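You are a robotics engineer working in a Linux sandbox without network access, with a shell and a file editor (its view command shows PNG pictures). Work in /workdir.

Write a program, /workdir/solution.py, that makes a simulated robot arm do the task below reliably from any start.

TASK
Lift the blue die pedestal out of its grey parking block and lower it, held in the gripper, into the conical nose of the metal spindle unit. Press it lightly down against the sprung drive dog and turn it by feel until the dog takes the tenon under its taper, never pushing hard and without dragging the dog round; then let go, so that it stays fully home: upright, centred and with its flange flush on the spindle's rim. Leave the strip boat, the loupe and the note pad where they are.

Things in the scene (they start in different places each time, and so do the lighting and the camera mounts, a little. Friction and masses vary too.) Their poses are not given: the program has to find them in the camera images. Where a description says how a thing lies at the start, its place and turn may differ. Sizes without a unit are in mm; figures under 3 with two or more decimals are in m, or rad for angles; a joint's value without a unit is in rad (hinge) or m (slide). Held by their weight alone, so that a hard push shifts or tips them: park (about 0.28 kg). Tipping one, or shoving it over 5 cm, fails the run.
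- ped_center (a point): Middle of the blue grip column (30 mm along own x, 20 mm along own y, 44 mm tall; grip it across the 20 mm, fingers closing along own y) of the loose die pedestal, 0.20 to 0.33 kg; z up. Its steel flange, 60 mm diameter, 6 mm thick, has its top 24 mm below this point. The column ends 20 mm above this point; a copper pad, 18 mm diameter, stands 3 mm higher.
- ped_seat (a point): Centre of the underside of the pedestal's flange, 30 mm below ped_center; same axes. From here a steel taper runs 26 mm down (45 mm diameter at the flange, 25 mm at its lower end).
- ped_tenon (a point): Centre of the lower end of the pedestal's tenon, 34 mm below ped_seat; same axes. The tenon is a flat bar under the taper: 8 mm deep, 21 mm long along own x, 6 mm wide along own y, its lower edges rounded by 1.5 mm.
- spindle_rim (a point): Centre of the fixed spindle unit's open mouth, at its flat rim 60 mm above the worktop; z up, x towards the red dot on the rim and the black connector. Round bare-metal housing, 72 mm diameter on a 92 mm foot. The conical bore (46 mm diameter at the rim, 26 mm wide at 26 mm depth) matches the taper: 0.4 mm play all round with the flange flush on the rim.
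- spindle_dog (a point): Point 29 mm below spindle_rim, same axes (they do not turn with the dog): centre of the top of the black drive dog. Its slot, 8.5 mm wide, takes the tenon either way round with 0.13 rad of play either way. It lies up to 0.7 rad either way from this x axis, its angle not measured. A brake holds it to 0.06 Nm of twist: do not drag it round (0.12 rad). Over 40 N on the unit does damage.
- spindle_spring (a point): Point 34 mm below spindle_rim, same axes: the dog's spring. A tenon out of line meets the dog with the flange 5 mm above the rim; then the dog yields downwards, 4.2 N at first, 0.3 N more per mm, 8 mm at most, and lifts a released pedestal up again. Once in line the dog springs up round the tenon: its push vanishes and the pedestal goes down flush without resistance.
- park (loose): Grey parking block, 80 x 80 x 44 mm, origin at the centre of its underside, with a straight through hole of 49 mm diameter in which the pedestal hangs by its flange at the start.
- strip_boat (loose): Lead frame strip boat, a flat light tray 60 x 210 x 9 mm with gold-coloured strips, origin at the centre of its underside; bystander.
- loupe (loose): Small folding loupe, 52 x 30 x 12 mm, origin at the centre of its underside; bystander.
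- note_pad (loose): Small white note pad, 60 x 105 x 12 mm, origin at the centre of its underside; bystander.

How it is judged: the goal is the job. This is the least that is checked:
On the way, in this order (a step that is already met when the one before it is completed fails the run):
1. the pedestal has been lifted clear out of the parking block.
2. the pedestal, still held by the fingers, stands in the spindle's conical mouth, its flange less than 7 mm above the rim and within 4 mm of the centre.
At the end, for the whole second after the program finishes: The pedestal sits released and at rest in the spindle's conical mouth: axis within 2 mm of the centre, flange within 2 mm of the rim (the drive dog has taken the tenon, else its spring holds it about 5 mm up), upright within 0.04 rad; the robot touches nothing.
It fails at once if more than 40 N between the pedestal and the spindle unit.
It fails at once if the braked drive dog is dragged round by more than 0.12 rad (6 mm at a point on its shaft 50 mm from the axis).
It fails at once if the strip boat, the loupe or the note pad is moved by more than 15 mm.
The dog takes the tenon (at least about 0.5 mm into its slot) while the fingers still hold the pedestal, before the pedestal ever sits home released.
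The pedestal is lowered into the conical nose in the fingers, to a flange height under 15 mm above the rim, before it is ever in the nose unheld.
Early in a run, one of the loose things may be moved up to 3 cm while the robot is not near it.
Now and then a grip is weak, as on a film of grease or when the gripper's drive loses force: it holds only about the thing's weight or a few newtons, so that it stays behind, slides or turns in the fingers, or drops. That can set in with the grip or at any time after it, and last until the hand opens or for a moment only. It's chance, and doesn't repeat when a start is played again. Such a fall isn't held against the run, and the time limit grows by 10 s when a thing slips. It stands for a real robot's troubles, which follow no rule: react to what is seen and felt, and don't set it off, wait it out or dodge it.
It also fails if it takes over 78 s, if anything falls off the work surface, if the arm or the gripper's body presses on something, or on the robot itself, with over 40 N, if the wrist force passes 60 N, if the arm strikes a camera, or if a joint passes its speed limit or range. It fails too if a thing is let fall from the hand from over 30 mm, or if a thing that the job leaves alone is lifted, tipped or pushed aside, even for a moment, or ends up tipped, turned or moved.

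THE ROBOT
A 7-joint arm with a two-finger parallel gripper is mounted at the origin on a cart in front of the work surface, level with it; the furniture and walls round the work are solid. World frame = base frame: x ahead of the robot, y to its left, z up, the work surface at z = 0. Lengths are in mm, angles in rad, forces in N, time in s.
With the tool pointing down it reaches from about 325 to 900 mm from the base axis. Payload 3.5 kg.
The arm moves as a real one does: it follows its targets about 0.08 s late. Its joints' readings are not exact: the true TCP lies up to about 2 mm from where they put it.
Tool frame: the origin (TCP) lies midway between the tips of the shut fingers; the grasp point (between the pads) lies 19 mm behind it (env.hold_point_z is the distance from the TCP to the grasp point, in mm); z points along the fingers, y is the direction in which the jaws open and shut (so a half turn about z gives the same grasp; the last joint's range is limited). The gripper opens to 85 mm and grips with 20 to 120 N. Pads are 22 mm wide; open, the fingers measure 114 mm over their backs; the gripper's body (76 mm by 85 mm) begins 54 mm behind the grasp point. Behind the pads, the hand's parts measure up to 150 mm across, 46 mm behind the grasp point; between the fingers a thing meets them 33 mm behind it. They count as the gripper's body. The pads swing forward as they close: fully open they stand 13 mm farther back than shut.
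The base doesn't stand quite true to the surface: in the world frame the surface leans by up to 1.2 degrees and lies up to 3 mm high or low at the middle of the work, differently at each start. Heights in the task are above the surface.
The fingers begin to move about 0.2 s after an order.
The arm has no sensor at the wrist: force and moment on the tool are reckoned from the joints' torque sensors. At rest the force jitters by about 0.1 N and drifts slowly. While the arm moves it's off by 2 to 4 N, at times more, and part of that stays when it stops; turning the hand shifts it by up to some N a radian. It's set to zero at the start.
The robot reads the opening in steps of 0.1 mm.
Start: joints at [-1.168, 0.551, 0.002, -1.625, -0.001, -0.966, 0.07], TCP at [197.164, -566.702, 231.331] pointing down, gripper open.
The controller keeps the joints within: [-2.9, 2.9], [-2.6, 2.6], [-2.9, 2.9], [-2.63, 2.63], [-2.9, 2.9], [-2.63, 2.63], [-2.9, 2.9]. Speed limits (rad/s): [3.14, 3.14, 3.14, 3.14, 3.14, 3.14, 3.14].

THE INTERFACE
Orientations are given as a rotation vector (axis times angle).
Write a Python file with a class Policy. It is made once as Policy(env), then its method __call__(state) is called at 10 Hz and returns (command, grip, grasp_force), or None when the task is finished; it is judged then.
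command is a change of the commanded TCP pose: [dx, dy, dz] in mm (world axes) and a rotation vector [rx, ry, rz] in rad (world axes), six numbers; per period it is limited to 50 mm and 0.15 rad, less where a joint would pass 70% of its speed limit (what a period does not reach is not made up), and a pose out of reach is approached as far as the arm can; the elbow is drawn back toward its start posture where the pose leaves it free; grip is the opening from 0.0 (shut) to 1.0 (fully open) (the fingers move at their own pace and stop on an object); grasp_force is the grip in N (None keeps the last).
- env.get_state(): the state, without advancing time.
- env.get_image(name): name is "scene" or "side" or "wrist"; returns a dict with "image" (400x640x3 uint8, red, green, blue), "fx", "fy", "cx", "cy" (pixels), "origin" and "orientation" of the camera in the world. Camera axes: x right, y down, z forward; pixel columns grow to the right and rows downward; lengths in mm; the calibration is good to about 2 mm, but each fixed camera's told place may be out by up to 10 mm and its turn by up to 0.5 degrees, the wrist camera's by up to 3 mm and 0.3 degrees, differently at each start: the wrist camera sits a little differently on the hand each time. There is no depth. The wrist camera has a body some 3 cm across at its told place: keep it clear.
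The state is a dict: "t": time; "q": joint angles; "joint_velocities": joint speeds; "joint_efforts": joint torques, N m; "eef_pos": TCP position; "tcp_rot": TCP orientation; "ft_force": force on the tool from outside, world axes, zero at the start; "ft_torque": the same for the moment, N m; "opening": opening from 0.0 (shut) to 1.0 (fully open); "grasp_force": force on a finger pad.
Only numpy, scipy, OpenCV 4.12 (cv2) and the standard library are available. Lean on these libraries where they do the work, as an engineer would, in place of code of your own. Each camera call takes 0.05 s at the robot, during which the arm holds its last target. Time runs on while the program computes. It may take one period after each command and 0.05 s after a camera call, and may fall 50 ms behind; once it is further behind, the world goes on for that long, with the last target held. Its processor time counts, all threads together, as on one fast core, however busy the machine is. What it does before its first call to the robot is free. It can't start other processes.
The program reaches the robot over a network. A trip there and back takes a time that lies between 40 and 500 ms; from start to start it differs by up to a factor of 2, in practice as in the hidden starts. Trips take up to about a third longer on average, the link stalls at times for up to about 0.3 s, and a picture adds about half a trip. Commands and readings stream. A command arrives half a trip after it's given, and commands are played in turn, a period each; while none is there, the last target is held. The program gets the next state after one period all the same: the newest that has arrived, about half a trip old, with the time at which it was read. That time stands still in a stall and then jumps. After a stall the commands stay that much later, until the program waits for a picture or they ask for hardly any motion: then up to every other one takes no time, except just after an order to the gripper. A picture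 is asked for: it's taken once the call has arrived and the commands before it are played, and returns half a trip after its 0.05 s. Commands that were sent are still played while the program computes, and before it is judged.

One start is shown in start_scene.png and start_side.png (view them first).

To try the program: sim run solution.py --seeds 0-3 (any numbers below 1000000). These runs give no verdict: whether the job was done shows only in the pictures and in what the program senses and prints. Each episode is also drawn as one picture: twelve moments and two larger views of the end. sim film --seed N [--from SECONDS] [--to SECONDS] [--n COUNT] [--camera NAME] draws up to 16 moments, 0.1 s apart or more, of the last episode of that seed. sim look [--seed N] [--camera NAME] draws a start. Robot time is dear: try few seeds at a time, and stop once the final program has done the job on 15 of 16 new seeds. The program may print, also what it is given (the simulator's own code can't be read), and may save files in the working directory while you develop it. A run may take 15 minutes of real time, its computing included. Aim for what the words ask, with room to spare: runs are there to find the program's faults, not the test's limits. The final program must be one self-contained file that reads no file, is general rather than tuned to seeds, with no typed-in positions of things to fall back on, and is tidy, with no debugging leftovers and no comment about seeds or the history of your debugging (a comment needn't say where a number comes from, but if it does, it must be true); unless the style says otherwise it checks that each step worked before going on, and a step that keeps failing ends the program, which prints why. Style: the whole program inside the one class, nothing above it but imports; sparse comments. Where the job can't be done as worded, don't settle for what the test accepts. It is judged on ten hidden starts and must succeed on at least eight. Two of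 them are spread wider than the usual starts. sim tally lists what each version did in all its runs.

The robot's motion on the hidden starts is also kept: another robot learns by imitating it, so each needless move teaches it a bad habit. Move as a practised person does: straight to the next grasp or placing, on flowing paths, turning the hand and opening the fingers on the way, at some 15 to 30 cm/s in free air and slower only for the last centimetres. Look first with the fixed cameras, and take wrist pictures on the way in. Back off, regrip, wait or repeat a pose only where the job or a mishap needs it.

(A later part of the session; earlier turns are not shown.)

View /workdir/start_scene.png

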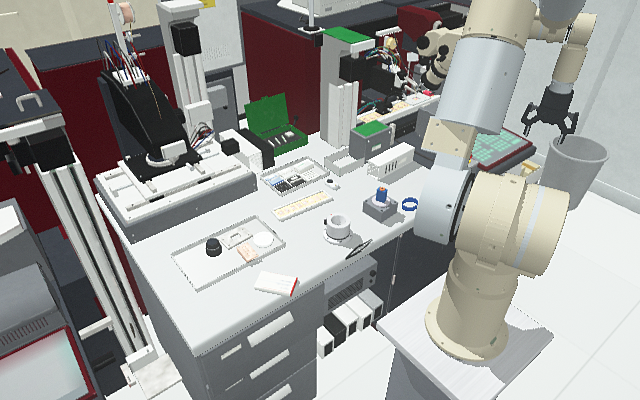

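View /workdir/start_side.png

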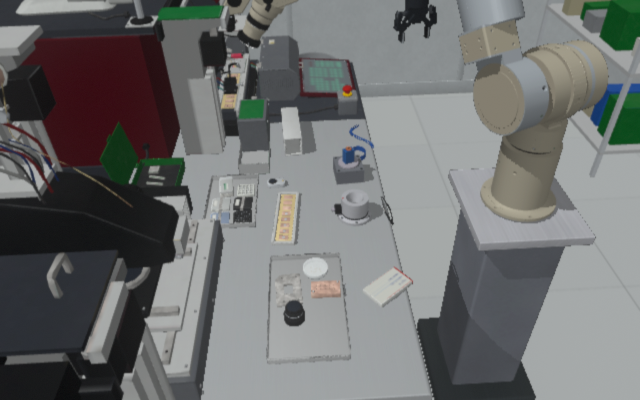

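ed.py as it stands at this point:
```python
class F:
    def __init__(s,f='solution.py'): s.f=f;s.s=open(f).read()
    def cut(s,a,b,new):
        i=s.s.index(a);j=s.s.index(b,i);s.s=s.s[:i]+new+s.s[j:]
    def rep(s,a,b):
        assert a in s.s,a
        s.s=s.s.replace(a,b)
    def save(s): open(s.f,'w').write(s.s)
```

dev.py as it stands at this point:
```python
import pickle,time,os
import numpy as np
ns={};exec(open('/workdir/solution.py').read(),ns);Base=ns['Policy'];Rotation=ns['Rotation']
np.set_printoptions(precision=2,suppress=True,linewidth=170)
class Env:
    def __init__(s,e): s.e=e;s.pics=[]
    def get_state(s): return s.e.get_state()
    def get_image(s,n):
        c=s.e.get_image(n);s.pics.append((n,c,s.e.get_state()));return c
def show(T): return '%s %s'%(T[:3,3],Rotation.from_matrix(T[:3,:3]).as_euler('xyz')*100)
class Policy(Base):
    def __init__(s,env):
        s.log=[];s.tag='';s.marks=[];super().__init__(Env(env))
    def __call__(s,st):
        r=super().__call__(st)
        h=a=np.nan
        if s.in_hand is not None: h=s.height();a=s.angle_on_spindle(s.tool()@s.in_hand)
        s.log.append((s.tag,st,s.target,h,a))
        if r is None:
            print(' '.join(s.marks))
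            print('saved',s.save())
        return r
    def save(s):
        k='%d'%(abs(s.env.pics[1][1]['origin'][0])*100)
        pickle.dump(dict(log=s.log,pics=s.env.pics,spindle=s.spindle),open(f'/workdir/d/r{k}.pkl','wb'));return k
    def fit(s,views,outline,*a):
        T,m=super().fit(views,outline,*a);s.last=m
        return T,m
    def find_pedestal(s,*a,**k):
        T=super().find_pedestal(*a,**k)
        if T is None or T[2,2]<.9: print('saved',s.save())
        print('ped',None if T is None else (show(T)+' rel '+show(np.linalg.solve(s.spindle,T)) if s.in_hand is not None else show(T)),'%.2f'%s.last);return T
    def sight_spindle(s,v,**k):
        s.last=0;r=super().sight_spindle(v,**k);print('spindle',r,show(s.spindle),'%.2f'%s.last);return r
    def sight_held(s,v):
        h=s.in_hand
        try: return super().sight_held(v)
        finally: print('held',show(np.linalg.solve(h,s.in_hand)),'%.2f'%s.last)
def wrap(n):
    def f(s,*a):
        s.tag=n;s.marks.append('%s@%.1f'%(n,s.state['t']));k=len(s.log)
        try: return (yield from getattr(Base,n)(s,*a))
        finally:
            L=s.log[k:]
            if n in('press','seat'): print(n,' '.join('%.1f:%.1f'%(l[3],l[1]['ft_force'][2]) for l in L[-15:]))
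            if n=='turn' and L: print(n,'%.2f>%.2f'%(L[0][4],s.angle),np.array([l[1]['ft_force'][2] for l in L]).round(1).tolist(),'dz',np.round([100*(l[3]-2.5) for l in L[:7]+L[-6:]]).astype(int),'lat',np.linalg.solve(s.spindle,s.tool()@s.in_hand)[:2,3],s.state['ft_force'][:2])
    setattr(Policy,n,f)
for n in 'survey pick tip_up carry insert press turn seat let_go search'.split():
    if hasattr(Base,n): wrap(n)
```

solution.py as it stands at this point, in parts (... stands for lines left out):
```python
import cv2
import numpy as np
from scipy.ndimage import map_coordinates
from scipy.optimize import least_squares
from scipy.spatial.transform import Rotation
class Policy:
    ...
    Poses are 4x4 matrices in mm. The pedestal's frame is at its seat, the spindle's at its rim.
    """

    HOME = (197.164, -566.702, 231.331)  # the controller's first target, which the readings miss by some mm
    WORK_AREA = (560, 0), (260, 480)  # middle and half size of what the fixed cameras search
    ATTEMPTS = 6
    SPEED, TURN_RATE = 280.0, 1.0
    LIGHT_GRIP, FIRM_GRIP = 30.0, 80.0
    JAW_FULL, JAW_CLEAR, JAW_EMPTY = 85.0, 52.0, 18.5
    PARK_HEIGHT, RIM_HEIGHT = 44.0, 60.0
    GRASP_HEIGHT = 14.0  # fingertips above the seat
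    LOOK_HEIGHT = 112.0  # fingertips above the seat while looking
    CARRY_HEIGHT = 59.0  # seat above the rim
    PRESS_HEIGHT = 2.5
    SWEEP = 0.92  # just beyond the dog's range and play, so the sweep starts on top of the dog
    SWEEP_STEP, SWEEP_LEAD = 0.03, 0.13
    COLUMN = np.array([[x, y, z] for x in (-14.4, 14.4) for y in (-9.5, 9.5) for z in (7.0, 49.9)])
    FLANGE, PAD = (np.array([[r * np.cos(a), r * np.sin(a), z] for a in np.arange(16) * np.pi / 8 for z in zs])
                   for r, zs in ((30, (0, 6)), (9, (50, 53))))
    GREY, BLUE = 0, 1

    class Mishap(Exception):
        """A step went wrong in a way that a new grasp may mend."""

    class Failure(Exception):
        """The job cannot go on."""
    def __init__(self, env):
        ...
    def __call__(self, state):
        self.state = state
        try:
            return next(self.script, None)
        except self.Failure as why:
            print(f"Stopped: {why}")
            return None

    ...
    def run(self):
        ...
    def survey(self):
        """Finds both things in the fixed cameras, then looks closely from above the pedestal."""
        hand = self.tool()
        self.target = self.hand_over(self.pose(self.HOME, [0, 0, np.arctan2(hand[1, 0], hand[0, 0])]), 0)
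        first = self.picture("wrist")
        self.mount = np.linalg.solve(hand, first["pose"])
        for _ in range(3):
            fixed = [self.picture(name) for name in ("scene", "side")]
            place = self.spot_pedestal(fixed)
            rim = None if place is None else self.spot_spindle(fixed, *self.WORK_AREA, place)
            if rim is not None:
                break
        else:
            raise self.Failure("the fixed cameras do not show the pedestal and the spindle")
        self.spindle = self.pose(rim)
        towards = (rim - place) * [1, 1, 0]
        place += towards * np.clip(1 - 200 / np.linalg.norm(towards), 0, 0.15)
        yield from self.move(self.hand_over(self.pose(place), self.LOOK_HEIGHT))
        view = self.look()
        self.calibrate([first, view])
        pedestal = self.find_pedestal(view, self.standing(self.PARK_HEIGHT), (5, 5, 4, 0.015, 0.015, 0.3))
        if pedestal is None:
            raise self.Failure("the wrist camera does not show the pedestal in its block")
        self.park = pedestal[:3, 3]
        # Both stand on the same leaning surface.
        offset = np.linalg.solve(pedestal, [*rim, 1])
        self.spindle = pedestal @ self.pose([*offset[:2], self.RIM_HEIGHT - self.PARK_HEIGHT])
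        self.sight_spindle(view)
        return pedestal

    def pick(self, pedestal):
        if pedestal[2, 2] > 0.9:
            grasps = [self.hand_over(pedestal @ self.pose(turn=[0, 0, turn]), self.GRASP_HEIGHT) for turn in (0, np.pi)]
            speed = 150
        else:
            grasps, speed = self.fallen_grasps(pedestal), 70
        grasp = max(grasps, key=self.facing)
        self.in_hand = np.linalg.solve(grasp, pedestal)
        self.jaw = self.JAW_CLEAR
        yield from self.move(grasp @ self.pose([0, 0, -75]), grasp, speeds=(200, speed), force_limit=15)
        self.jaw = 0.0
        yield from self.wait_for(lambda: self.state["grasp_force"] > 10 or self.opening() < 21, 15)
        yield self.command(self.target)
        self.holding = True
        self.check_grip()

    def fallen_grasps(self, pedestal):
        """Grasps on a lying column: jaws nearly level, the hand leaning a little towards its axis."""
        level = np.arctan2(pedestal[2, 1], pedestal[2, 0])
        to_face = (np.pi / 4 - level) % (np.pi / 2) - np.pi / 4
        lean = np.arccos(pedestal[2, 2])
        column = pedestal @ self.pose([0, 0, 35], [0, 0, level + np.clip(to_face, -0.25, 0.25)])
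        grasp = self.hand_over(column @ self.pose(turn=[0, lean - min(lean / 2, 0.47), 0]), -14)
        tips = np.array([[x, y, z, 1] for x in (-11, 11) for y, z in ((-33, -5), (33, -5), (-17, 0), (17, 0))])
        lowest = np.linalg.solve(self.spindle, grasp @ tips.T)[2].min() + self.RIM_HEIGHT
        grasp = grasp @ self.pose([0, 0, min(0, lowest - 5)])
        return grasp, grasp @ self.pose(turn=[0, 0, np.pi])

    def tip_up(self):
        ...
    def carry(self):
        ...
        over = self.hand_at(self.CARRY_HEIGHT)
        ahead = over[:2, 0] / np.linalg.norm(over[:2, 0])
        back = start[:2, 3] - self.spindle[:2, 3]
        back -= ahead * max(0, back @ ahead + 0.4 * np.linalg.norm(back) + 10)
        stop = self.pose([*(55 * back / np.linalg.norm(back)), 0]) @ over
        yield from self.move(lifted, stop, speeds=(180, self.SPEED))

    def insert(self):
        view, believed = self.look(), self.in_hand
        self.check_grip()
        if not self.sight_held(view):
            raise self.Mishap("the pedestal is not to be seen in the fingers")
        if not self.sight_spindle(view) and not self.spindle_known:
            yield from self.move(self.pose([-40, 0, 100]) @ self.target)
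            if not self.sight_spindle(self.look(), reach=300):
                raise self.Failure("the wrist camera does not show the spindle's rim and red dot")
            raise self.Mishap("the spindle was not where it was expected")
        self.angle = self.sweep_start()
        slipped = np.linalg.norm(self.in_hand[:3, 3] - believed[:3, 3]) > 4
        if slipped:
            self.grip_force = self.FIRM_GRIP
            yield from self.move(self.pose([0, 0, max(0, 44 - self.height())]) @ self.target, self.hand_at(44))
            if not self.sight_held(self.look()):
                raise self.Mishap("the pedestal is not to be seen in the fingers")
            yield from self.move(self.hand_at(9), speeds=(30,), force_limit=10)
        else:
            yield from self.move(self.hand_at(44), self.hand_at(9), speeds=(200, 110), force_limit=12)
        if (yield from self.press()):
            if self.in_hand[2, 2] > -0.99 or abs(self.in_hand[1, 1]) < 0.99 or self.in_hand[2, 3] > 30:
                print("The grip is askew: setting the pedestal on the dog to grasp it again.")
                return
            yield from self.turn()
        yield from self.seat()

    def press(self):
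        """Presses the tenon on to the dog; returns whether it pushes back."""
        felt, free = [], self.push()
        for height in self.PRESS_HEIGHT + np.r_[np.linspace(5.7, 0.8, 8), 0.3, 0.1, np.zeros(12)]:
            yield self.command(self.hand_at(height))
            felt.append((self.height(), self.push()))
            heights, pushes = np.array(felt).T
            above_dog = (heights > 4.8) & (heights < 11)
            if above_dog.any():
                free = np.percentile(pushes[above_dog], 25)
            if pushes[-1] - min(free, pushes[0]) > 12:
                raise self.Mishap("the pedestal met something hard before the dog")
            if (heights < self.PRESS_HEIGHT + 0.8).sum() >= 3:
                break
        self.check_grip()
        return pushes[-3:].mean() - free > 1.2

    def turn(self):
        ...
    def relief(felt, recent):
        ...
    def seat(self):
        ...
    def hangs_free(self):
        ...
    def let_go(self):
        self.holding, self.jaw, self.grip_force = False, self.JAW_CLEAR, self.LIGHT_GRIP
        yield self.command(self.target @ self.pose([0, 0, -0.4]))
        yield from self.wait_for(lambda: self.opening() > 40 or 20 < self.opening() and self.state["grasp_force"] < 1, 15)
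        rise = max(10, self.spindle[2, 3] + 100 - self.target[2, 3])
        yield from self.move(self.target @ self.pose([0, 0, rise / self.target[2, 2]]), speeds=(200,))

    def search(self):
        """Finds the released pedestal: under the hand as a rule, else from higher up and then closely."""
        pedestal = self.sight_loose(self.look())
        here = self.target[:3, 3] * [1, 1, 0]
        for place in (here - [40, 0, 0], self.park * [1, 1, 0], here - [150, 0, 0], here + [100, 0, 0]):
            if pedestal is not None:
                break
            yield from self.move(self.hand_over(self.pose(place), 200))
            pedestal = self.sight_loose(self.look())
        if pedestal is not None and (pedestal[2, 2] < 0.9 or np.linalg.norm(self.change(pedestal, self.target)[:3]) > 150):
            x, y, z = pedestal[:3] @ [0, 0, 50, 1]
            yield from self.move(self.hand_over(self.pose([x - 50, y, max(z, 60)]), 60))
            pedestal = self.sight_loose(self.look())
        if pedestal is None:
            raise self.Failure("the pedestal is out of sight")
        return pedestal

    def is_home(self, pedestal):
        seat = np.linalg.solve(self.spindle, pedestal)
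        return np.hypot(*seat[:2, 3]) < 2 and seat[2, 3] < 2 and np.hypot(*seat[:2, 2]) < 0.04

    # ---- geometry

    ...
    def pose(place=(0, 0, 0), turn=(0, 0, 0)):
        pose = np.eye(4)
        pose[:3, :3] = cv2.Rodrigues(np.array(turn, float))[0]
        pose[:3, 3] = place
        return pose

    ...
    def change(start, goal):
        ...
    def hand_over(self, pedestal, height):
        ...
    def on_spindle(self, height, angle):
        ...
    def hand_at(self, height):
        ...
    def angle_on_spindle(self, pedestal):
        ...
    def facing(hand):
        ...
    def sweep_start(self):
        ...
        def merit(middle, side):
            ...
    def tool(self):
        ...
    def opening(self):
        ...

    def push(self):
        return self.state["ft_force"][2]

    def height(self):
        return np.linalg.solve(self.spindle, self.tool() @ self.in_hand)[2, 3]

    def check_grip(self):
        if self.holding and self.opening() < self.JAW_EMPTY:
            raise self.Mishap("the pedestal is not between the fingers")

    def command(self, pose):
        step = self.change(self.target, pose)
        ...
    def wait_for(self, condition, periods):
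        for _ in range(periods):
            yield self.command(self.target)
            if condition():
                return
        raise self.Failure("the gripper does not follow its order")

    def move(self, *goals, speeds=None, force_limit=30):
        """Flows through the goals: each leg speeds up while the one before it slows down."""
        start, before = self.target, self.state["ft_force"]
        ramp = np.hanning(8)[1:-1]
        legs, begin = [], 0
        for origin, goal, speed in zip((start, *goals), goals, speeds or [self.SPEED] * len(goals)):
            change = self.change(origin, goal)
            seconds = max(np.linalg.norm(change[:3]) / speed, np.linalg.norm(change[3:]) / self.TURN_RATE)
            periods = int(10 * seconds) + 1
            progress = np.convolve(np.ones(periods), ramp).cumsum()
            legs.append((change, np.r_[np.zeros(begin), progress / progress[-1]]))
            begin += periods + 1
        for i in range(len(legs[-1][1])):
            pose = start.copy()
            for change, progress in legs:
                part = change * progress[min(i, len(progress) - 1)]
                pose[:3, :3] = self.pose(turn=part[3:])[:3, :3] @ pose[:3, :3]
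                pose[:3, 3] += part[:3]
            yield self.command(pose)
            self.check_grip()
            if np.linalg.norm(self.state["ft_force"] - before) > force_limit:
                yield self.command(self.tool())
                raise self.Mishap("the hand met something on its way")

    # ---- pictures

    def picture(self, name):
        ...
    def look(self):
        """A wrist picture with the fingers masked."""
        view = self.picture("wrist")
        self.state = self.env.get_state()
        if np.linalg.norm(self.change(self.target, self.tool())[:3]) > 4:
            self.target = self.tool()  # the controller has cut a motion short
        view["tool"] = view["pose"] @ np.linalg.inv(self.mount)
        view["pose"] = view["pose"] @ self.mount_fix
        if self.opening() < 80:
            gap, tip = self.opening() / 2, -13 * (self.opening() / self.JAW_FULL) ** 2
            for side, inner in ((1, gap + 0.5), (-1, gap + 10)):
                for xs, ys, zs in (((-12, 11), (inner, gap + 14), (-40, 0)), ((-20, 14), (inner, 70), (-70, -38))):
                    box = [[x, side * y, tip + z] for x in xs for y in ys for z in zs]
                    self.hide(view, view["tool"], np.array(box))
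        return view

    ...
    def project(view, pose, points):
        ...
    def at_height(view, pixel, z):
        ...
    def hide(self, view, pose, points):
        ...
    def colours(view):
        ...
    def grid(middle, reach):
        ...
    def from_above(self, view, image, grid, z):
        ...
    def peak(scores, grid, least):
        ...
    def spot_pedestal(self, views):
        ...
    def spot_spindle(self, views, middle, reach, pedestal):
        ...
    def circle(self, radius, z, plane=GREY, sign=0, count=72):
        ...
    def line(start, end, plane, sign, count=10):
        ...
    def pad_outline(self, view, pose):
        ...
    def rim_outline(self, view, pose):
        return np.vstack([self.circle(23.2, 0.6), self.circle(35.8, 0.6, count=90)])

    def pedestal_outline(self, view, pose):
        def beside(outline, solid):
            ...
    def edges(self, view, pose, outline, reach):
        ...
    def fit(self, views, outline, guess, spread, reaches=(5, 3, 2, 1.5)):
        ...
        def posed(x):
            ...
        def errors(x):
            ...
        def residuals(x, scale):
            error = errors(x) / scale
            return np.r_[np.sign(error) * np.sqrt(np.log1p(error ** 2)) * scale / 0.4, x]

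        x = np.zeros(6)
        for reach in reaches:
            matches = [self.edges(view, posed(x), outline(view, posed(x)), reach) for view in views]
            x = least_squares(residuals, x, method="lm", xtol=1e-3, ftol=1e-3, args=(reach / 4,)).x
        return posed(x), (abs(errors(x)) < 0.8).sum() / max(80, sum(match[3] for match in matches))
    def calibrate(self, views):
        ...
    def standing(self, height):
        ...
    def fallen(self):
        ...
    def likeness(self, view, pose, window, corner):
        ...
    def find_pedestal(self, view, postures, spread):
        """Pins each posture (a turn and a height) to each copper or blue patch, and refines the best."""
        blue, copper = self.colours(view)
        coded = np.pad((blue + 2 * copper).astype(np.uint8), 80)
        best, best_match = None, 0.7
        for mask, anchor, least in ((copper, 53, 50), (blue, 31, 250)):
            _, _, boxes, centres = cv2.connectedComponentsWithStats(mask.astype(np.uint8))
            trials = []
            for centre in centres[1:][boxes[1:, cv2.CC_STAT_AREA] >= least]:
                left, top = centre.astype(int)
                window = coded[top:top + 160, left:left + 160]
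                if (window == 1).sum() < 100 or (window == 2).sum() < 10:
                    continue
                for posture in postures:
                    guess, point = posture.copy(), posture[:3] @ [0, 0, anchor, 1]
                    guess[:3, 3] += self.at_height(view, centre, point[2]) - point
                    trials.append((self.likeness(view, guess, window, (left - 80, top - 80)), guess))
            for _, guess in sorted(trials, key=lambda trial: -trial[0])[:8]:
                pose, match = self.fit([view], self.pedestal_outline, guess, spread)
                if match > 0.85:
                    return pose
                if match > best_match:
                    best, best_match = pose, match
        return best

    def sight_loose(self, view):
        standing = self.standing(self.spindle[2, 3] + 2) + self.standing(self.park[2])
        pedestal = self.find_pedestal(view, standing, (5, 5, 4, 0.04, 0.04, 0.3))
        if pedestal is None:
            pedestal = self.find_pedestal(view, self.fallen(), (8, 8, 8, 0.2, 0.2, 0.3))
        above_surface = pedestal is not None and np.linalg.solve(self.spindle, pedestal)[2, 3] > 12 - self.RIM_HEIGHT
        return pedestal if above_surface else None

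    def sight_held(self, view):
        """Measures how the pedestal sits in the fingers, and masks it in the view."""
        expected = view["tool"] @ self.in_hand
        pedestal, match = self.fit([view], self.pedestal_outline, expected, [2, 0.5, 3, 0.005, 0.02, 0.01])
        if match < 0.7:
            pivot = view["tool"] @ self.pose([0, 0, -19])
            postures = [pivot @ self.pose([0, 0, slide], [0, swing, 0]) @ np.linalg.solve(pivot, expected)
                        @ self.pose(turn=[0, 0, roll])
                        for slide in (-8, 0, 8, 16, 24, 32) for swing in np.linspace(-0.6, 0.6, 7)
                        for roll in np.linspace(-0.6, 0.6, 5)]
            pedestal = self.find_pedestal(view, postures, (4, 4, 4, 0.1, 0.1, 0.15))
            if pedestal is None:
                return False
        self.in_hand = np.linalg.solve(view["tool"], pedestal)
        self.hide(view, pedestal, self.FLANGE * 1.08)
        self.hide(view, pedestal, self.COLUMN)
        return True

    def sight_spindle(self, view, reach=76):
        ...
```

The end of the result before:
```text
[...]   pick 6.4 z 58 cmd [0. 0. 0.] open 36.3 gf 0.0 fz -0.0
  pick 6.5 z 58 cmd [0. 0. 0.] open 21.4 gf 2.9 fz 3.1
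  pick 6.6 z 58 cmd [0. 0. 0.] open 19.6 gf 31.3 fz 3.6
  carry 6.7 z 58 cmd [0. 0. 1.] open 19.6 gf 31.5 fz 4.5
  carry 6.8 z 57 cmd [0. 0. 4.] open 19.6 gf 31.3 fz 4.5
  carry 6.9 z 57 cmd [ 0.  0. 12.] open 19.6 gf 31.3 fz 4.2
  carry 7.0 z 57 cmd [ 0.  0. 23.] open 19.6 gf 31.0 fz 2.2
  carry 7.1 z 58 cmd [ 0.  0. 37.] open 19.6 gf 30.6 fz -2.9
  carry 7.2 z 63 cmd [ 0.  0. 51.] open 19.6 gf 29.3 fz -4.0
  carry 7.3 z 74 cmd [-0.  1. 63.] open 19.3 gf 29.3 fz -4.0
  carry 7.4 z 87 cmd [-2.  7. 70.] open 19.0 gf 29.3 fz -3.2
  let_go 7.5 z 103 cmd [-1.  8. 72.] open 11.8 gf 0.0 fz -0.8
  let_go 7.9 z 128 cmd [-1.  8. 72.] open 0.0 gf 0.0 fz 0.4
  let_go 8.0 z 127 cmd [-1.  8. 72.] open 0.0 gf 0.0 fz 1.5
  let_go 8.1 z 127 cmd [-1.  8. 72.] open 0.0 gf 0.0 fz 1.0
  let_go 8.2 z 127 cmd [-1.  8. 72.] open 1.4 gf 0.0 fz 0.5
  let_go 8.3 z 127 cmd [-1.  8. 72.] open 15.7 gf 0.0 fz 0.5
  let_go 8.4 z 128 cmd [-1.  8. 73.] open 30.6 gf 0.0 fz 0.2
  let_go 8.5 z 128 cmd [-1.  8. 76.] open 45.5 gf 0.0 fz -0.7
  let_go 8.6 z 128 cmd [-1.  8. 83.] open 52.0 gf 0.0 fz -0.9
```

```bash
cd /workdir; python3 - <<'E'
import pickle,numpy as np,glob
for f in glob.glob('d/r*')+glob.glob('old/r*'):
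    L=pickle.load(open(f,'rb'))['log'];o=[];prev=None
    for l in L:
        if l[0] in('carry','insert','press','turn','seat'):
            if l[0]!=prev:o.append([l[0],[]])
            o[-1][1].append(l[1]['grasp_force'])
        prev=l[0]
    print(f,' '.join('%s %.0f-%.0f'%(t,min(g),max(g)) for t,g in o))
E
```

```text
d/r27564.pkl carry 31-32 insert 31-31 press 31-31 turn 19-33 seat 33-33
d/r29114.pkl carry 0-31
d/r28089.pkl carry 0-31 carry 35-36 insert 35-35 press 35-36 carry 35-36 insert 35-35 press 35-36 turn 35-36 seat 35-35
d/r28164.pkl carry 0-32 carry 35-36 insert 35-35 press 35-36 carry 35-35 insert 35-35 press 22-35 turn 22-22 seat 22-34
d/r28368.pkl carry 5-32 carry 31-32 insert 31-31 press 31-32 turn 31-32 seat 31-32
d/r26346.pkl carry 10-32 carry 31-32 insert 31-31 press 31-32 turn 31-32 seat 31-32
d/r26566.pkl carry 0-31 carry 36-37 insert 36-36 press 36-36 carry 34-35 insert 34-34 press 34-35 turn 34-35 seat 34-34
d/r25766.pkl carry 0-31
old/r517_-179.pkl carry 12-32 carry 32-33 insert 32-32 press 32-32 turn 32-32 seat 32-32
old/r477_60.pkl carry 31-32 insert 31-31 press 31-31 seat 31-32
old/r447_-13.pkl carry 31-32 insert 31-31 press 31-32 turn 32-32 seat 31-32
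old/r503_-207.pkl carry 30-31 insert 30-30 press 30-31 turn 31-31 seat 30-31
old/r496_103.pkl carry 32-33 insert 32-32 press 32-32 turn 32-32 seat 32-32
old/r507_94.pkl carry 29-31 carry 30-31 insert 30-30 press 30-31 turn 30-31 seat 30-30
old/r490_51.pkl carry 32-33 insert 32-32 press 32-32 turn 32-33 seat 32-32
```

```bash
cd /workdir; python3 - <<'E'
from ed import F
f=F()
f.rep("LIGHT_GRIP, FIRM_GRIP = 30.0, 80.0","LIGHT_GRIP, FIRM_GRIP = 30.0, 110.0")
f.rep("self.circle(23.2, 0.6), self.circle(35.8, 0.6, count=90)","self.circle(23.2, 1), self.circle(35.8, 1, count=90)")
f.rep("self.tool())[:3]) > 4:","self.tool())[:3]) > 1.5:")
f.rep('''        self.state = state
        try:''','''        self.state = state
        if self.holding and state["grasp_force"] < 0.8 * self.LIGHT_GRIP:
            self.grip_force = self.FIRM_GRIP  # the pads' force sags as a grip begins to slip
        try:''')
f.cut("    def pick(","    def fallen_grasps",'''    def pick(self, pedestal):
        if pedestal[2, 2] > 0.9:
            grasps = [self.hand_over(pedestal @ self.pose(turn=[0, 0, turn]), self.GRASP_HEIGHT) for turn in (0, np.pi)]
            self.jaw, approach, speed = self.JAW_CLEAR, 75, 150
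        else:
            grasps = self.fallen_grasps(pedestal)
            self.jaw, approach, speed = self.JAW_TIGHT, 60, 25
        grasp = max(grasps, key=self.facing)
        self.in_hand = np.linalg.solve(grasp, pedestal)
        yield from self.move(grasp @ self.pose([0, 0, -approach]), grasp, speeds=(200, speed), force_limit=12)
        self.jaw = 0.0
        yield from self.wait_for(lambda: self.state["grasp_force"] > 0.8 * self.LIGHT_GRIP or self.opening() < 20, 20)
        yield self.command(self.target)
        self.holding = True
        self.check_grip()

''')
f.rep("JAW_FULL, JAW_CLEAR, JAW_EMPTY = 85.0, 52.0, 18.5","JAW_FULL, JAW_CLEAR, JAW_TIGHT, JAW_EMPTY = 85.0, 52.0, 44.0, 18.5")
f.rep("((-33, -5), (33, -5), (-17, 0), (17, 0))","((-29, -3), (29, -3), (-17, 0), (17, 0))")
f.cut("    def insert(","    def press(",'''    def insert(self):
        view, believed = self.look(), self.in_hand
        self.measure_grip(view)
        if not self.sight_spindle(view) and not self.spindle_known:
            yield from self.move(self.pose([-40, 0, 100]) @ self.target)
            if not self.sight_spindle(self.look(), reach=300):
                raise self.Failure("the wrist camera does not show the spindle's rim and red dot")
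            raise self.Mishap("the spindle was not where it was expected")
        self.angle = self.sweep_start()
        if np.linalg.norm(self.in_hand[:3, 3] - believed[:3, 3]) > 6:
            self.grip_force = self.FIRM_GRIP
        if not self.slipped():
            yield from self.move(self.hand_at(44), self.hand_at(9), speeds=(200, 110), force_limit=12, until=self.slipped)
        if self.slipped():
            yield from self.lower_warily()
        if (yield from self.press()):
            if self.in_hand[2, 2] > -0.99 or abs(self.in_hand[1, 1]) < 0.99 or self.in_hand[2, 3] > 30:
                print("The grip is askew: setting the pedestal on the dog to grasp it again.")
                return
            yield from self.turn()
        yield from self.seat()

    def lower_warily(self):
        """After a slip: measures the grip again right over the mouth, then goes in slowly."""
        seat = np.linalg.solve(self.spindle, self.target @ self.in_hand)[:3, 3]
        if np.hypot(*seat[:2]) > 5:
            yield from self.move(self.pose([0, 0, max(0, 44 - seat[2])]) @ self.target, self.hand_at(44))
        self.measure_grip(self.look())
        yield from self.move(self.hand_at(9), speeds=(30,), force_limit=10)

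''')
f.rep('''    def check_grip(self):''','''    def slipped(self):
        return self.grip_force > self.LIGHT_GRIP

    def measure_grip(self, view):
        self.check_grip()
        if not self.sight_held(view):
            raise self.Mishap("the pedestal is not to be seen in the fingers")

    def check_grip(self):''')
f.rep("speeds=None, force_limit=30):","speeds=None, force_limit=30, until=None):")
f.rep('''                raise self.Mishap("the hand met something on its way")
''','''                raise self.Mishap("the hand met something on its way")
            if until is not None and until():
                return
''')
f.cut("    def search(","    def is_home",'''    def search(self):
        """Finds the released pedestal: under the hand as a rule, else from higher up and then closely."""
        here = self.target[:3, 3] * [1, 1, 0]
        for place in (None, here - [40, 0, 0], self.park * [1, 1, 0], here - [150, 0, 0], here + [100, 0, 0]):
            if place is not None:
                yield from self.move(self.hand_over(self.pose(place), 200))
            pedestal, match = self.sight_loose(self.look())
            if match < self.FAINT_MATCH:
                continue
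            if match < self.GOOD_MATCH or pedestal[2, 2] < 0.9 or np.linalg.norm(self.change(pedestal, self.target)[:3]) > 150:
                x, y, z = pedestal[:3] @ [0, 0, 50, 1]
                yield from self.move(self.hand_over(self.pose([x - 50, y, max(z, 70)]), 60))
                pedestal, match = self.sight_loose(self.look())
            if match >= self.GOOD_MATCH:
                return pedestal
        raise self.Failure("the pedestal is out of sight")

''')
f.rep("    GREY, BLUE","    FAINT_MATCH, GOOD_MATCH = 0.4, 0.7  # share of an outline that lies on image edges\n    GREY, BLUE")
f.rep("None, 0.7\n","None, 0.0\n")
f.rep("                    return pose\n","                    return pose, match\n")
f.rep("        return best\n","        return best, best_match\n")
f.rep('''        pedestal = self.find_pedestal(view, self.standing(self.PARK_HEIGHT), (5, 5, 4, 0.015, 0.015, 0.3))
        if pedestal is None:''','''        pedestal, match = self.find_pedestal(view, self.standing(self.PARK_HEIGHT), (5, 5, 4, 0.015, 0.015, 0.3))
        if match < self.GOOD_MATCH:''')
f.cut("    def sight_loose","    def sight_held",'''    def sight_loose(self, view):
        standing = self.standing(self.spindle[2, 3] + 2) + self.standing(self.park[2])
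        pedestal, match = self.find_pedestal(view, standing, (5, 5, 4, 0.04, 0.04, 0.3))
        if match < self.GOOD_MATCH:
            pedestal, match = max((pedestal, match), self.find_pedestal(view, self.fallen(), (8, 8, 8, 0.2, 0.2, 0.3)),
                                  key=lambda found: found[1])
        if match and np.linalg.solve(self.spindle, pedestal)[2, 3] < 12 - self.RIM_HEIGHT:
            return pedestal, min(match, self.FAINT_MATCH)  # sunk into the surface
        return pedestal, match

''')
f.rep("        if match < 0.7:\n            pivot","        if match < self.GOOD_MATCH:\n            pivot")
f.rep('''            pedestal = self.find_pedestal(view, postures, (4, 4, 4, 0.1, 0.1, 0.15))
            if pedestal is None:''','''            pedestal, match = self.find_pedestal(view, postures, (4, 4, 4, 0.1, 0.1, 0.15))
            if match < 0.6 or np.linalg.norm(pedestal[:3] @ [0, 0, 30, 1] - pivot[:3, 3]) > 40:''')
f.save()
f=F('dev.py')
f.rep("T=super().find_pedestal(*a,**k)","T,m=super().find_pedestal(*a,**k)");f.rep("'%.2f'%s.last);return T\n    def sight_sp","'%.2f'%m);return T,m\n    def sight_sp")
f.rep("if T is None or T[2,2]<.9: print('saved',s.save())","if m<.7: s.save()")
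f.rep("            if n in('press'","            g=[l[1]['grasp_force'] for l in L]\n            if n in('carry','insert') and g and min(g)<26: print('  WEAK',n,np.round(g).astype(int).tolist())\n            if n in('press'")
f.rep("' '.join('%.1f:%.1f'%(l[3],l[1]['ft_force'][2]) for l in L[-15:])","' '.join('%.1f:%.1f'%(l[3],l[1]['ft_force'][2]) for l in L[-9:])")
f.rep("np.array([l[1]['ft_force'][2] for l in L]).round(1).tolist()","np.array([l[1]['ft_force'][2] for l in L[-12:]]).round(1).tolist()")
f.rep("L[:7]+L[-6:]","L[-9:]")
f.save()
E
mv d/r* old/; sim run dev.py --seeds 30-41 | grep -v 'drawn'
```

```text
seed 30: ran (19.15 s, 0.3 s of it while the program computed)
  peaks (forces smoothed over 0.04 s; joint_speed as a share of its limit): {'wrist_N': 10.39, 'joint_speed': 0.4}
  printed:
    ped [483.59  89.3   39.01] [-0.76 -1.85  6.3 ] 0.98
    spindle True [453.06 -76.23  54.64] [-0.75 -1.81  3.4 ] 0.99
    held [-0.58 -0.   -0.81] [-0.23 -0.22 -0.39] 0.93
    spindle True [453.03 -76.74  55.71] [-0.75 -1.83  4.15] 0.99
    press 8.1:-3.6 7.2:-4.5 6.5:-3.5 5.7:-4.2 5.0:-4.4 4.5:0.2 3.8:1.0 3.1:2.1 2.7:2.1
    turn 0.92>-0.04 [1.0, 2.1, -0.6, 3.4, 2.1, 0.1, 3.7, 2.7, 2.3, 0.6, -2.3, -3.9] dz [ -2  -2  -1   0  -1   0  -1 -11 -24] lat [-0.25  0.2 ] [-1.97  0.25]
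    seat 2.3:-3.9 2.2:-3.9 2.1:-3.6 1.7:-4.5 1.2:-4.0 0.7:-2.6 0.3:-2.5 0.2:-2.4 0.1:-0.9
    ped [453.52 -76.41  56.41] [  0.56   1.72 313.52] rel [0.51 0.3  0.69] [ -0.1   -0.14 309.37] 0.95
    The pedestal is home.
    survey@0.0 pick@4.5 carry@6.8 insert@8.8 press@10.4 turn@11.7 seat@15.1 let_go@16.1 search@17.5
    saved 28461
seed 31: ran (18.07 s, 0.36 s of it while the program computed)
  peaks (forces smoothed over 0.04 s; joint_speed as a share of its limit): {'wrist_N': 10.2, 'joint_speed': 0.29}
  printed:
    ped [ 501.29 -334.97   38.86] [ -0.51   2.21 313.21] 0.97
    spindle False [542.88  38.84  57.62] [ -0.51   2.21 313.21] 0.00
    held [ 0.62  0.02 -0.45] [ 0.03  0.01 -1.62] 0.95
    spindle True [543.67  45.87  58.08] [ 0.4  -2.22  0.17] 1.00
    press 7.8:-3.0 7.1:-2.9 6.5:-2.5 5.8:-1.9 5.1:-2.9 4.7:1.7 4.0:1.5 3.3:2.6 2.8:2.2
    turn 2.22>2.64 [0.9, 1.1, 0.7, 1.1, 0.8, 2.2, 3.0, 1.5, -0.4, -0.5, -2.4, -2.2] dz [  2  -8 -12   4   7   5  -4 -36 -33] lat [-0.42 -0.11] [-2.17  1.25]
    seat 2.5:-3.6 2.5:-4.9 2.3:-4.4 1.7:-2.3 1.0:-2.4 0.5:-2.3 0.2:-2.8 0.1:-2.7 -0.0:-1.4
    ped [543.61  46.57  57.31] [ -2.06   1.78 261.4 ] rel [-0.07  0.7  -0.77] [ -0.59   0.07 261.24] 0.86
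    The pedestal is home.
    survey@0.0 pick@3.6 carry@5.9 insert@8.2 press@10.5 turn@11.8 seat@13.7 let_go@14.8 search@16.3
    saved 30121
seed 32: ran (18.13 s, 0.36 s of it while the program computed)
  peaks (forces smoothed over 0.04 s; joint_speed as a share of its limit): {'wrist_N': 11.04, 'joint_speed': 0.21}
  printed:
    ped [ 432.18 -149.43   40.74] [ 0.13 -1.06 18.7 ] 0.97
    spindle False [634.06 105.21  59.61] [ 0.13 -1.06 18.7 ] 0.00
    held [-0.58  0.03  0.32] [ 0.07 -0.02 -0.52] 0.90
    spindle True [634.86 100.32  59.77] [ 0.4  -0.97 -9.8 ] 0.98
    press 7.9:-1.3 7.0:-0.9 6.2:-1.9 5.5:-0.9 4.8:-1.5 4.2:0.1 3.9:0.8 3.2:2.7 2.8:3.1
    turn 0.92>0.65 [2.5, 2.4, 2.0, 2.0, 3.5, 2.2, 0.8, 0.7, 1.1, -2.5, -2.2] dz [  9   6  11   2  -5   5   4 -46 -65] lat [-0.69 -0.1 ] [0.71 2.25]
    seat 2.1:-2.7 1.4:-2.4 0.7:-2.5 0.3:-1.6 0.2:-2.0 -0.0:-2.1 -0.3:-1.9 -0.4:-1.6 -0.4:0.9
    ped [634.53 100.67  59.18] [-0.08 -1.05 53.75] rel [-0.37  0.31 -0.6 ] [ 0.17 -0.03 63.54] 0.92
    The pedestal is home.
    survey@0.0 pick@4.3 carry@6.6 insert@8.7 press@10.9 turn@12.3 seat@13.4 let_go@14.8 search@16.3
    saved 26883
seed 33: ran (20.2 s, 0.32 s of it while the program computed)
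  peaks (forces smoothed over 0.04 s; joint_speed as a share of its limit): {'wrist_N': 11.91, 'joint_speed': 0.17}
  printed:
    ped [536.61  26.49  40.23] [-0.06  1.03 11.24] 0.96
    spindle True [ 524.81 -151.62   56.41] [-0.09  1.09 15.91] 1.00
    held [-0.56 -0.16 -0.2 ] [-0.1  -0.05 -0.04] 0.93
    spindle True [ 525.39 -151.88   57.38] [-0.1   1.12 18.53] 0.98
    press 7.7:-3.4 6.8:-2.6 6.0:-2.3 5.2:-1.8 4.8:0.7 4.1:0.5 3.4:1.4 2.9:1.5 2.6:2.3
    turn -0.92>0.16 [2.2, 2.1, 1.2, 0.7, 3.0, 2.6, 3.3, 2.2, 1.3, -2.0, -2.0, -2.3] dz [  0   0   1   1   1   2 -15 -30 -28] lat [-0.27  0.23] [-1.67 -3.  ]
    seat 2.5:-1.7 1.9:-1.9 1.3:-0.8 0.8:-1.0 0.3:-1.4 0.2:-2.0 0.0:-1.2 0.0:0.1 -0.0:1.6
    ped [ 525.81 -151.4    57.34] [ 0.6   1.34 33.46] rel [ 0.5   0.39 -0.04] [ 0.54  0.22 14.93] 0.90
    The pedestal is home.
    survey@0.0 pick@4.5 carry@6.8 insert@8.8 press@10.5 turn@11.9 seat@15.8 let_go@17.0 search@18.5
    saved 27298
seed 34: ran (21.38 s, 0.31 s of it while the program computed)
  peaks (forces smoothed over 0.04 s; joint_speed as a share of its limit): {'wrist_N': 9.61, 'joint_speed': 0.32}
  printed:
    ped [535.79  74.61  38.35] [ 0.3  -0.29 45.04] 0.96
    spindle True [ 556.61 -160.8    53.27] [ 0.34 -0.03  6.32] 1.00
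    held [-0.41  0.01  0.08] [-0.09  0.14 -0.38] 0.91
    spindle True [ 556.76 -160.73   53.84] [ 0.38 -0.08  7.69] 0.99
    press 7.7:-1.1 6.8:-2.8 6.1:-2.1 5.3:-2.8 4.7:0.5 4.3:1.5 3.5:0.9 3.0:0.9 2.7:0.7
    turn 0.92>-0.37 [0.6, 4.0, 3.7, 2.4, 0.7, 1.8, 1.9, 2.0, 1.6, 0.6, -2.1, -2.1] dz [ -2  -2  -2  -1   0  -2  -2  -4 -46] lat [-0.43  0.27] [2.73 0.92]
    seat 2.2:-2.2 1.7:-1.2 1.3:-1.9 0.9:-2.3 0.5:-1.9 0.3:-2.7 0.1:-2.4 -0.0:-1.8 -0.0:0.6
    ped [ 556.8  -160.66   53.35] [ -0.58  -0.19 284.66] rel [ 0.04  0.07 -0.49] [ -0.21  -0.13 276.96] 0.85
    The pedestal is home.
    survey@0.0 pick@4.8 carry@7.4 insert@9.4 press@11.1 turn@12.5 seat@16.9 let_go@18.1 search@19.6
    saved 24747
seed 35: ran (19.28 s, 0.29 s of it while the program computed)
  peaks (forces smoothed over 0.04 s; joint_speed as a share of its limit): {'wrist_N': 12.42, 'joint_speed': 0.19}
  printed:
    ped [541.7   11.    40.18] [ -1.1    0.32 288.6 ] 0.89
    spindle True [ 470.77 -230.72   54.18] [  1.11   0.01 -24.69] 0.99
    held [-0.28  0.11  0.66] [ 0.26 -0.4  -0.73] 0.91
    spindle True [ 471.41 -230.95   55.31] [  1.01  -0.01 -20.68] 0.99
    press 7.6:-1.4 6.7:-0.5 5.9:0.1 5.2:-0.7 4.6:2.9 4.0:3.8 3.3:4.1 2.8:4.5 2.6:5.2
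    turn 2.22>2.76 [1.8, 2.3, 2.0, 2.9, 4.1, 1.6, 1.5, 1.2, 1.3, 1.9, -0.7, -2.6] dz [  3   4   4   1  -2  -2   0  -7 -30] lat [-0.3  -0.06] [ 1.95 -2.61]
    seat 2.5:-1.9 2.5:-1.7 2.1:-3.0 1.4:-1.9 0.8:-1.3 0.4:-1.0 0.2:-0.3 0.1:-0.6 -0.1:-0.1
    ped [ 471.28 -230.6    55.09] [ -0.84  -0.72 255.39] rel [-0.2   0.32 -0.22] [  0.1   -0.35 276.06] 0.89
    The pedestal is home.
    survey@0.0 pick@4.8 carry@7.3 insert@9.4 press@11.2 turn@12.7 seat@14.7 let_go@15.8 search@17.4
    saved 27770
seed 36: ran (17.07 s, 0.29 s of it while the program computed)
  peaks (forces smoothed over 0.04 s; joint_speed as a share of its limit): {'wrist_N': 11.26, 'joint_speed': 0.35}
  printed:
    ped [501.74  28.01  42.1 ] [ 0.06  0.24 32.05] 0.96
    spindle True [ 431.52 -133.92   59.07] [-0.24  0.24 -7.77] 0.98
    held [-0.47  0.05  0.65] [-0.1   0.18  0.05] 0.93
    spindle True [ 431.37 -133.82   60.35] [-0.23  0.23 -6.83] 0.98
    press 7.5:-0.8 6.7:-0.1 6.0:-1.1 5.2:-0.1 4.6:1.0 4.1:2.4 3.3:2.3 2.8:2.3 2.6:3.3
    turn 0.92>0.71 [3.3, 3.2, 2.7, 2.7, 1.8, 3.0, 1.6, -1.5, -1.1] dz [  4   2   2   7   8  -2  -5 -12 -22] lat [-0.06  0.1 ] [2.38 1.21]
    seat 2.3:-1.5 2.3:-1.6 2.3:-1.2 2.0:-1.5 1.5:-1.6 0.9:-1.6 0.5:-1.3 0.3:-0.8 0.1:0.4
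    ped [ 431.79 -133.38   60.22] [ 0.47  0.82 62.78] rel [ 0.39  0.47 -0.12] [ 0.49  0.49 69.61] 0.89
    The pedestal is home.
    survey@0.0 pick@4.5 carry@6.9 insert@8.8 press@10.5 turn@11.9 seat@12.8 let_go@13.8 search@15.3
    saved 26583
seed 37: ran (17.58 s, 0.29 s of it while the program computed)
  peaks (forces smoothed over 0.04 s; joint_speed as a share of its limit): {'wrist_N': 11.79, 'joint_speed': 0.24}
  printed:
    ped [ 479.24 -143.24   42.83] [  1.44   1.15 269.58] 0.98
    spindle True [460.44 127.39  54.78] [-1.79 -0.02 17.35] 1.00
    held [0.3  0.09 0.22] [ 0.31  0.37 -1.28] 0.91
    spindle True [460.11 127.28  54.87] [-1.83 -0.16 12.93] 0.99
    press 7.8:-4.1 7.0:-2.9 6.2:-2.3 5.4:-0.6 4.7:-1.3 4.2:3.0 3.6:2.4 3.0:3.1 2.7:2.1
    turn 2.22>2.52 [1.4, 1.5, 1.4, 1.6, 1.2, 3.7, 1.1, 2.1, -0.1, -0.8, -1.9, -2.9] dz [-36 -32 -10   2   2   1   0 -18 -25] lat [-0.4  -0.07] [ 0.57 -1.68]
    seat 2.3:-1.4 1.6:-1.4 1.0:-1.6 0.5:-1.7 0.2:-2.1 0.1:-2.2 -0.1:-1.8 -0.3:-2.2 -0.3:1.3
    ped [460.51 127.6   54.54] [  1.44   1.02 263.32] rel [ 0.44  0.27 -0.32] [  0.07  -0.2  250.39] 0.89
    The pedestal is home.
    survey@0.0 pick@4.2 carry@6.7 insert@8.7 press@10.4 turn@11.8 seat@13.0 let_go@14.3 search@15.8
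    saved 27138
seed 38: ran (17.9 s, 0.3 s of it while the program computed)
  peaks (forces smoothed over 0.04 s; joint_speed as a share of its limit): {'wrist_N': 12.9, 'joint_speed': 0.42}
  printed:
    ped [468.21  99.61  39.03] [-1.55 -1.49 17.62] 0.95
    spindle True [ 483.93 -142.87   58.31] [-1.38 -1.49  5.08] 0.93
    held [-0.25  0.09 -0.19] [-0.07  0.18 -0.52] 0.90
    spindle True [ 484.33 -143.17   59.19] [-1.42 -1.49  6.83] 0.98
    press 8.1:-2.4 7.2:-1.4 6.4:-1.4 5.6:-1.7 4.9:-1.5 4.5:1.8 3.8:1.8 3.1:2.6 2.7:2.9
    turn 0.92>0.35 [1.4, 2.2, 2.1, 2.4, 2.4, 1.8, 2.4, 2.5, 3.1, -2.0, -2.2, -2.2] dz [ -5  -2   1   1   0  -1 -21 -27 -24] lat [-0.25  0.2 ] [2.05 0.55]
    seat 2.3:-1.5 2.1:-1.2 1.7:-2.8 1.3:-3.2 0.9:-2.3 0.6:-2.6 0.4:-2.6 0.1:-2.3 -0.1:-0.8
    ped [ 484.66 -142.98   59.15] [-2.07 -0.31 41.74] rel [ 0.34  0.17 -0.04] [-0.23  0.6  34.92] 0.85
    The pedestal is home.
    survey@0.0 pick@4.3 carry@6.6 insert@8.6 press@10.2 turn@11.5 seat@13.7 let_go@14.8 search@16.2
    saved 27856
seed 39: ran (22.02 s, 0.61 s of it while the program computed)
  peaks (forces smoothed over 0.04 s; joint_speed as a share of its limit): {'wrist_N': 14.4, 'joint_speed': 0.36}
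  printed:
    ped [480.73 -38.09  39.75] [ 1.76 -1.55 -1.97] 0.96
    spindle True [ 498.93 -203.4    52.91] [  1.99  -1.25 -19.8 ] 0.97
      WEAK carry [31, 12, 6, 6, 6, 5, 4, 5]
    Mishap: the pedestal is not between the fingers
    ped [481.39 -37.01  39.66] [ 1.92 -1.74 -4.62] rel [-50.09 159.41 -15.8 ] [ 0.14 -0.2  15.18] 0.97
    held [0.37 0.04 0.91] [-0.21 -0.43 -0.54] 0.90
    spindle True [ 498.93 -203.86   53.16] [  2.05  -1.26 -18.75] 0.98
    press 7.7:-2.4 7.0:-2.5 6.1:-2.8 5.3:-2.6 4.8:1.6 4.1:0.9 3.4:2.6 2.6:3.1 1.9:3.0
    turn 0.92>0.53 [2.9, 3.8, 0.9, 2.5, 1.8, 3.2, 2.8, 2.9, 1.0, 1.2, 2.6, 2.9] dz [-127 -126 -127 -128 -130 -132 -134 -134 -127] lat [0.16 0.19] [ 2.53 -4.14]
    seat 0.9:-1.2 0.9:-2.5 0.9:-2.5 0.9:-2.3 0.7:-2.1 0.5:-2.2 0.2:0.1
    ped [ 499.34 -203.52   53.59] [ 1.23 -1.86 31.24] rel [0.35 0.42 0.42] [ 0.04  0.23 49.99] 0.85
    The pedestal is home.
    survey@0.0 pick@4.2 carry@6.5 let_go@7.6 search@8.9 pick@9.2 carry@11.4 insert@13.3 press@15.0 turn@16.2 seat@17.8 let_go@18.5 search@20.0
    saved 26770
seed 40: ran (20.87 s, 0.3 s of it while the program computed)
  peaks (forces smoothed over 0.04 s; joint_speed as a share of its limit): {'wrist_N': 8.17, 'joint_speed': 0.32}
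  printed:
    ped [494.23  -6.95  42.6 ] [-0.5   1.41 15.24] 0.97
    spindle True [ 563.27 -141.38   59.5 ] [-0.76  1.34 -6.25] 1.00
    held [0.02 0.05 0.68] [-0.08  0.19 -0.67] 0.88
    spindle True [ 563.64 -141.66   59.69] [-0.73  1.33 -5.54] 0.98
    press 7.5:-4.2 6.7:-3.8 5.9:-3.0 5.2:-1.7 4.9:0.6 4.2:0.5 3.4:1.1 2.8:1.0 2.6:1.4
    turn 0.92>-0.49 [2.8, 1.9, 0.4, 3.5, 2.7, 1.4, 0.2, 0.9, 2.1, -1.7, -1.1, -2.7] dz [ -1  -2  -3  -5  -5  -5 -35 -52 -40] lat [-0.27  0.14] [ 1.87 -0.49]
    seat 2.1:-3.5 2.2:-3.2 2.4:-2.5 2.0:-3.3 1.4:-2.0 0.8:-3.2 0.4:-3.0 0.3:-1.1 0.2:0.4
    ped [ 563.64 -141.71   60.47] [  1.28  -0.86 259.02] rel [-0.   -0.06  0.79] [  0.    -0.05 264.56] 0.94
    The pedestal is home.
    survey@0.0 pick@4.4 carry@6.6 insert@8.5 press@10.2 turn@11.6 seat@16.6 let_go@17.6 search@19.1
    saved 23448
seed 41: ran (20.23 s, 0.33 s of it while the program computed)
  peaks (forces smoothed over 0.04 s; joint_speed as a share of its limit): {'wrist_N': 15.86, 'joint_speed': 0.34}
  printed:
    ped [ 482.94 -148.59   46.58] [  1.74   0.45 304.39] 0.99
    spindle True [434.66  94.58  57.5 ] [-1.72 -0.32  8.01] 0.99
    held [ 0.25  0.03 -0.51] [ 0.16  0.36 -0.79] 0.92
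    spindle True [435.29  94.71  57.55] [-1.68 -0.4   4.53] 0.98
    press 8.2:-0.9 7.6:-0.7 6.7:-1.5 5.9:-0.9 5.2:-1.0 4.7:3.9 3.9:3.4 3.2:4.3 2.8:2.9
    turn 2.22>3.22 [1.3, 4.1, 2.4, 2.8, 3.5, 3.0, 1.2, 1.5, 2.7, 1.4, -0.9, -1.3] dz [  1   1   1  -1  -2   0 -15 -18 -14] lat [-0.1   0.08] [-0.19 -4.89]
    seat 2.6:-1.7 2.7:-0.9 2.5:-0.8 1.9:0.7 1.3:0.7 0.8:0.7 0.4:1.5 0.2:1.7 0.1:1.9
    ped [434.88  94.77  57.27] [-1.73 -0.02 12.46] rel [-0.41  0.09 -0.27] [-0.03  0.25  7.94] 0.93
    The pedestal is home.
    survey@0.0 pick@4.4 carry@6.7 insert@8.7 press@10.5 turn@11.9 seat@15.7 let_go@16.8 search@18.3
    saved 28417
12 run
```

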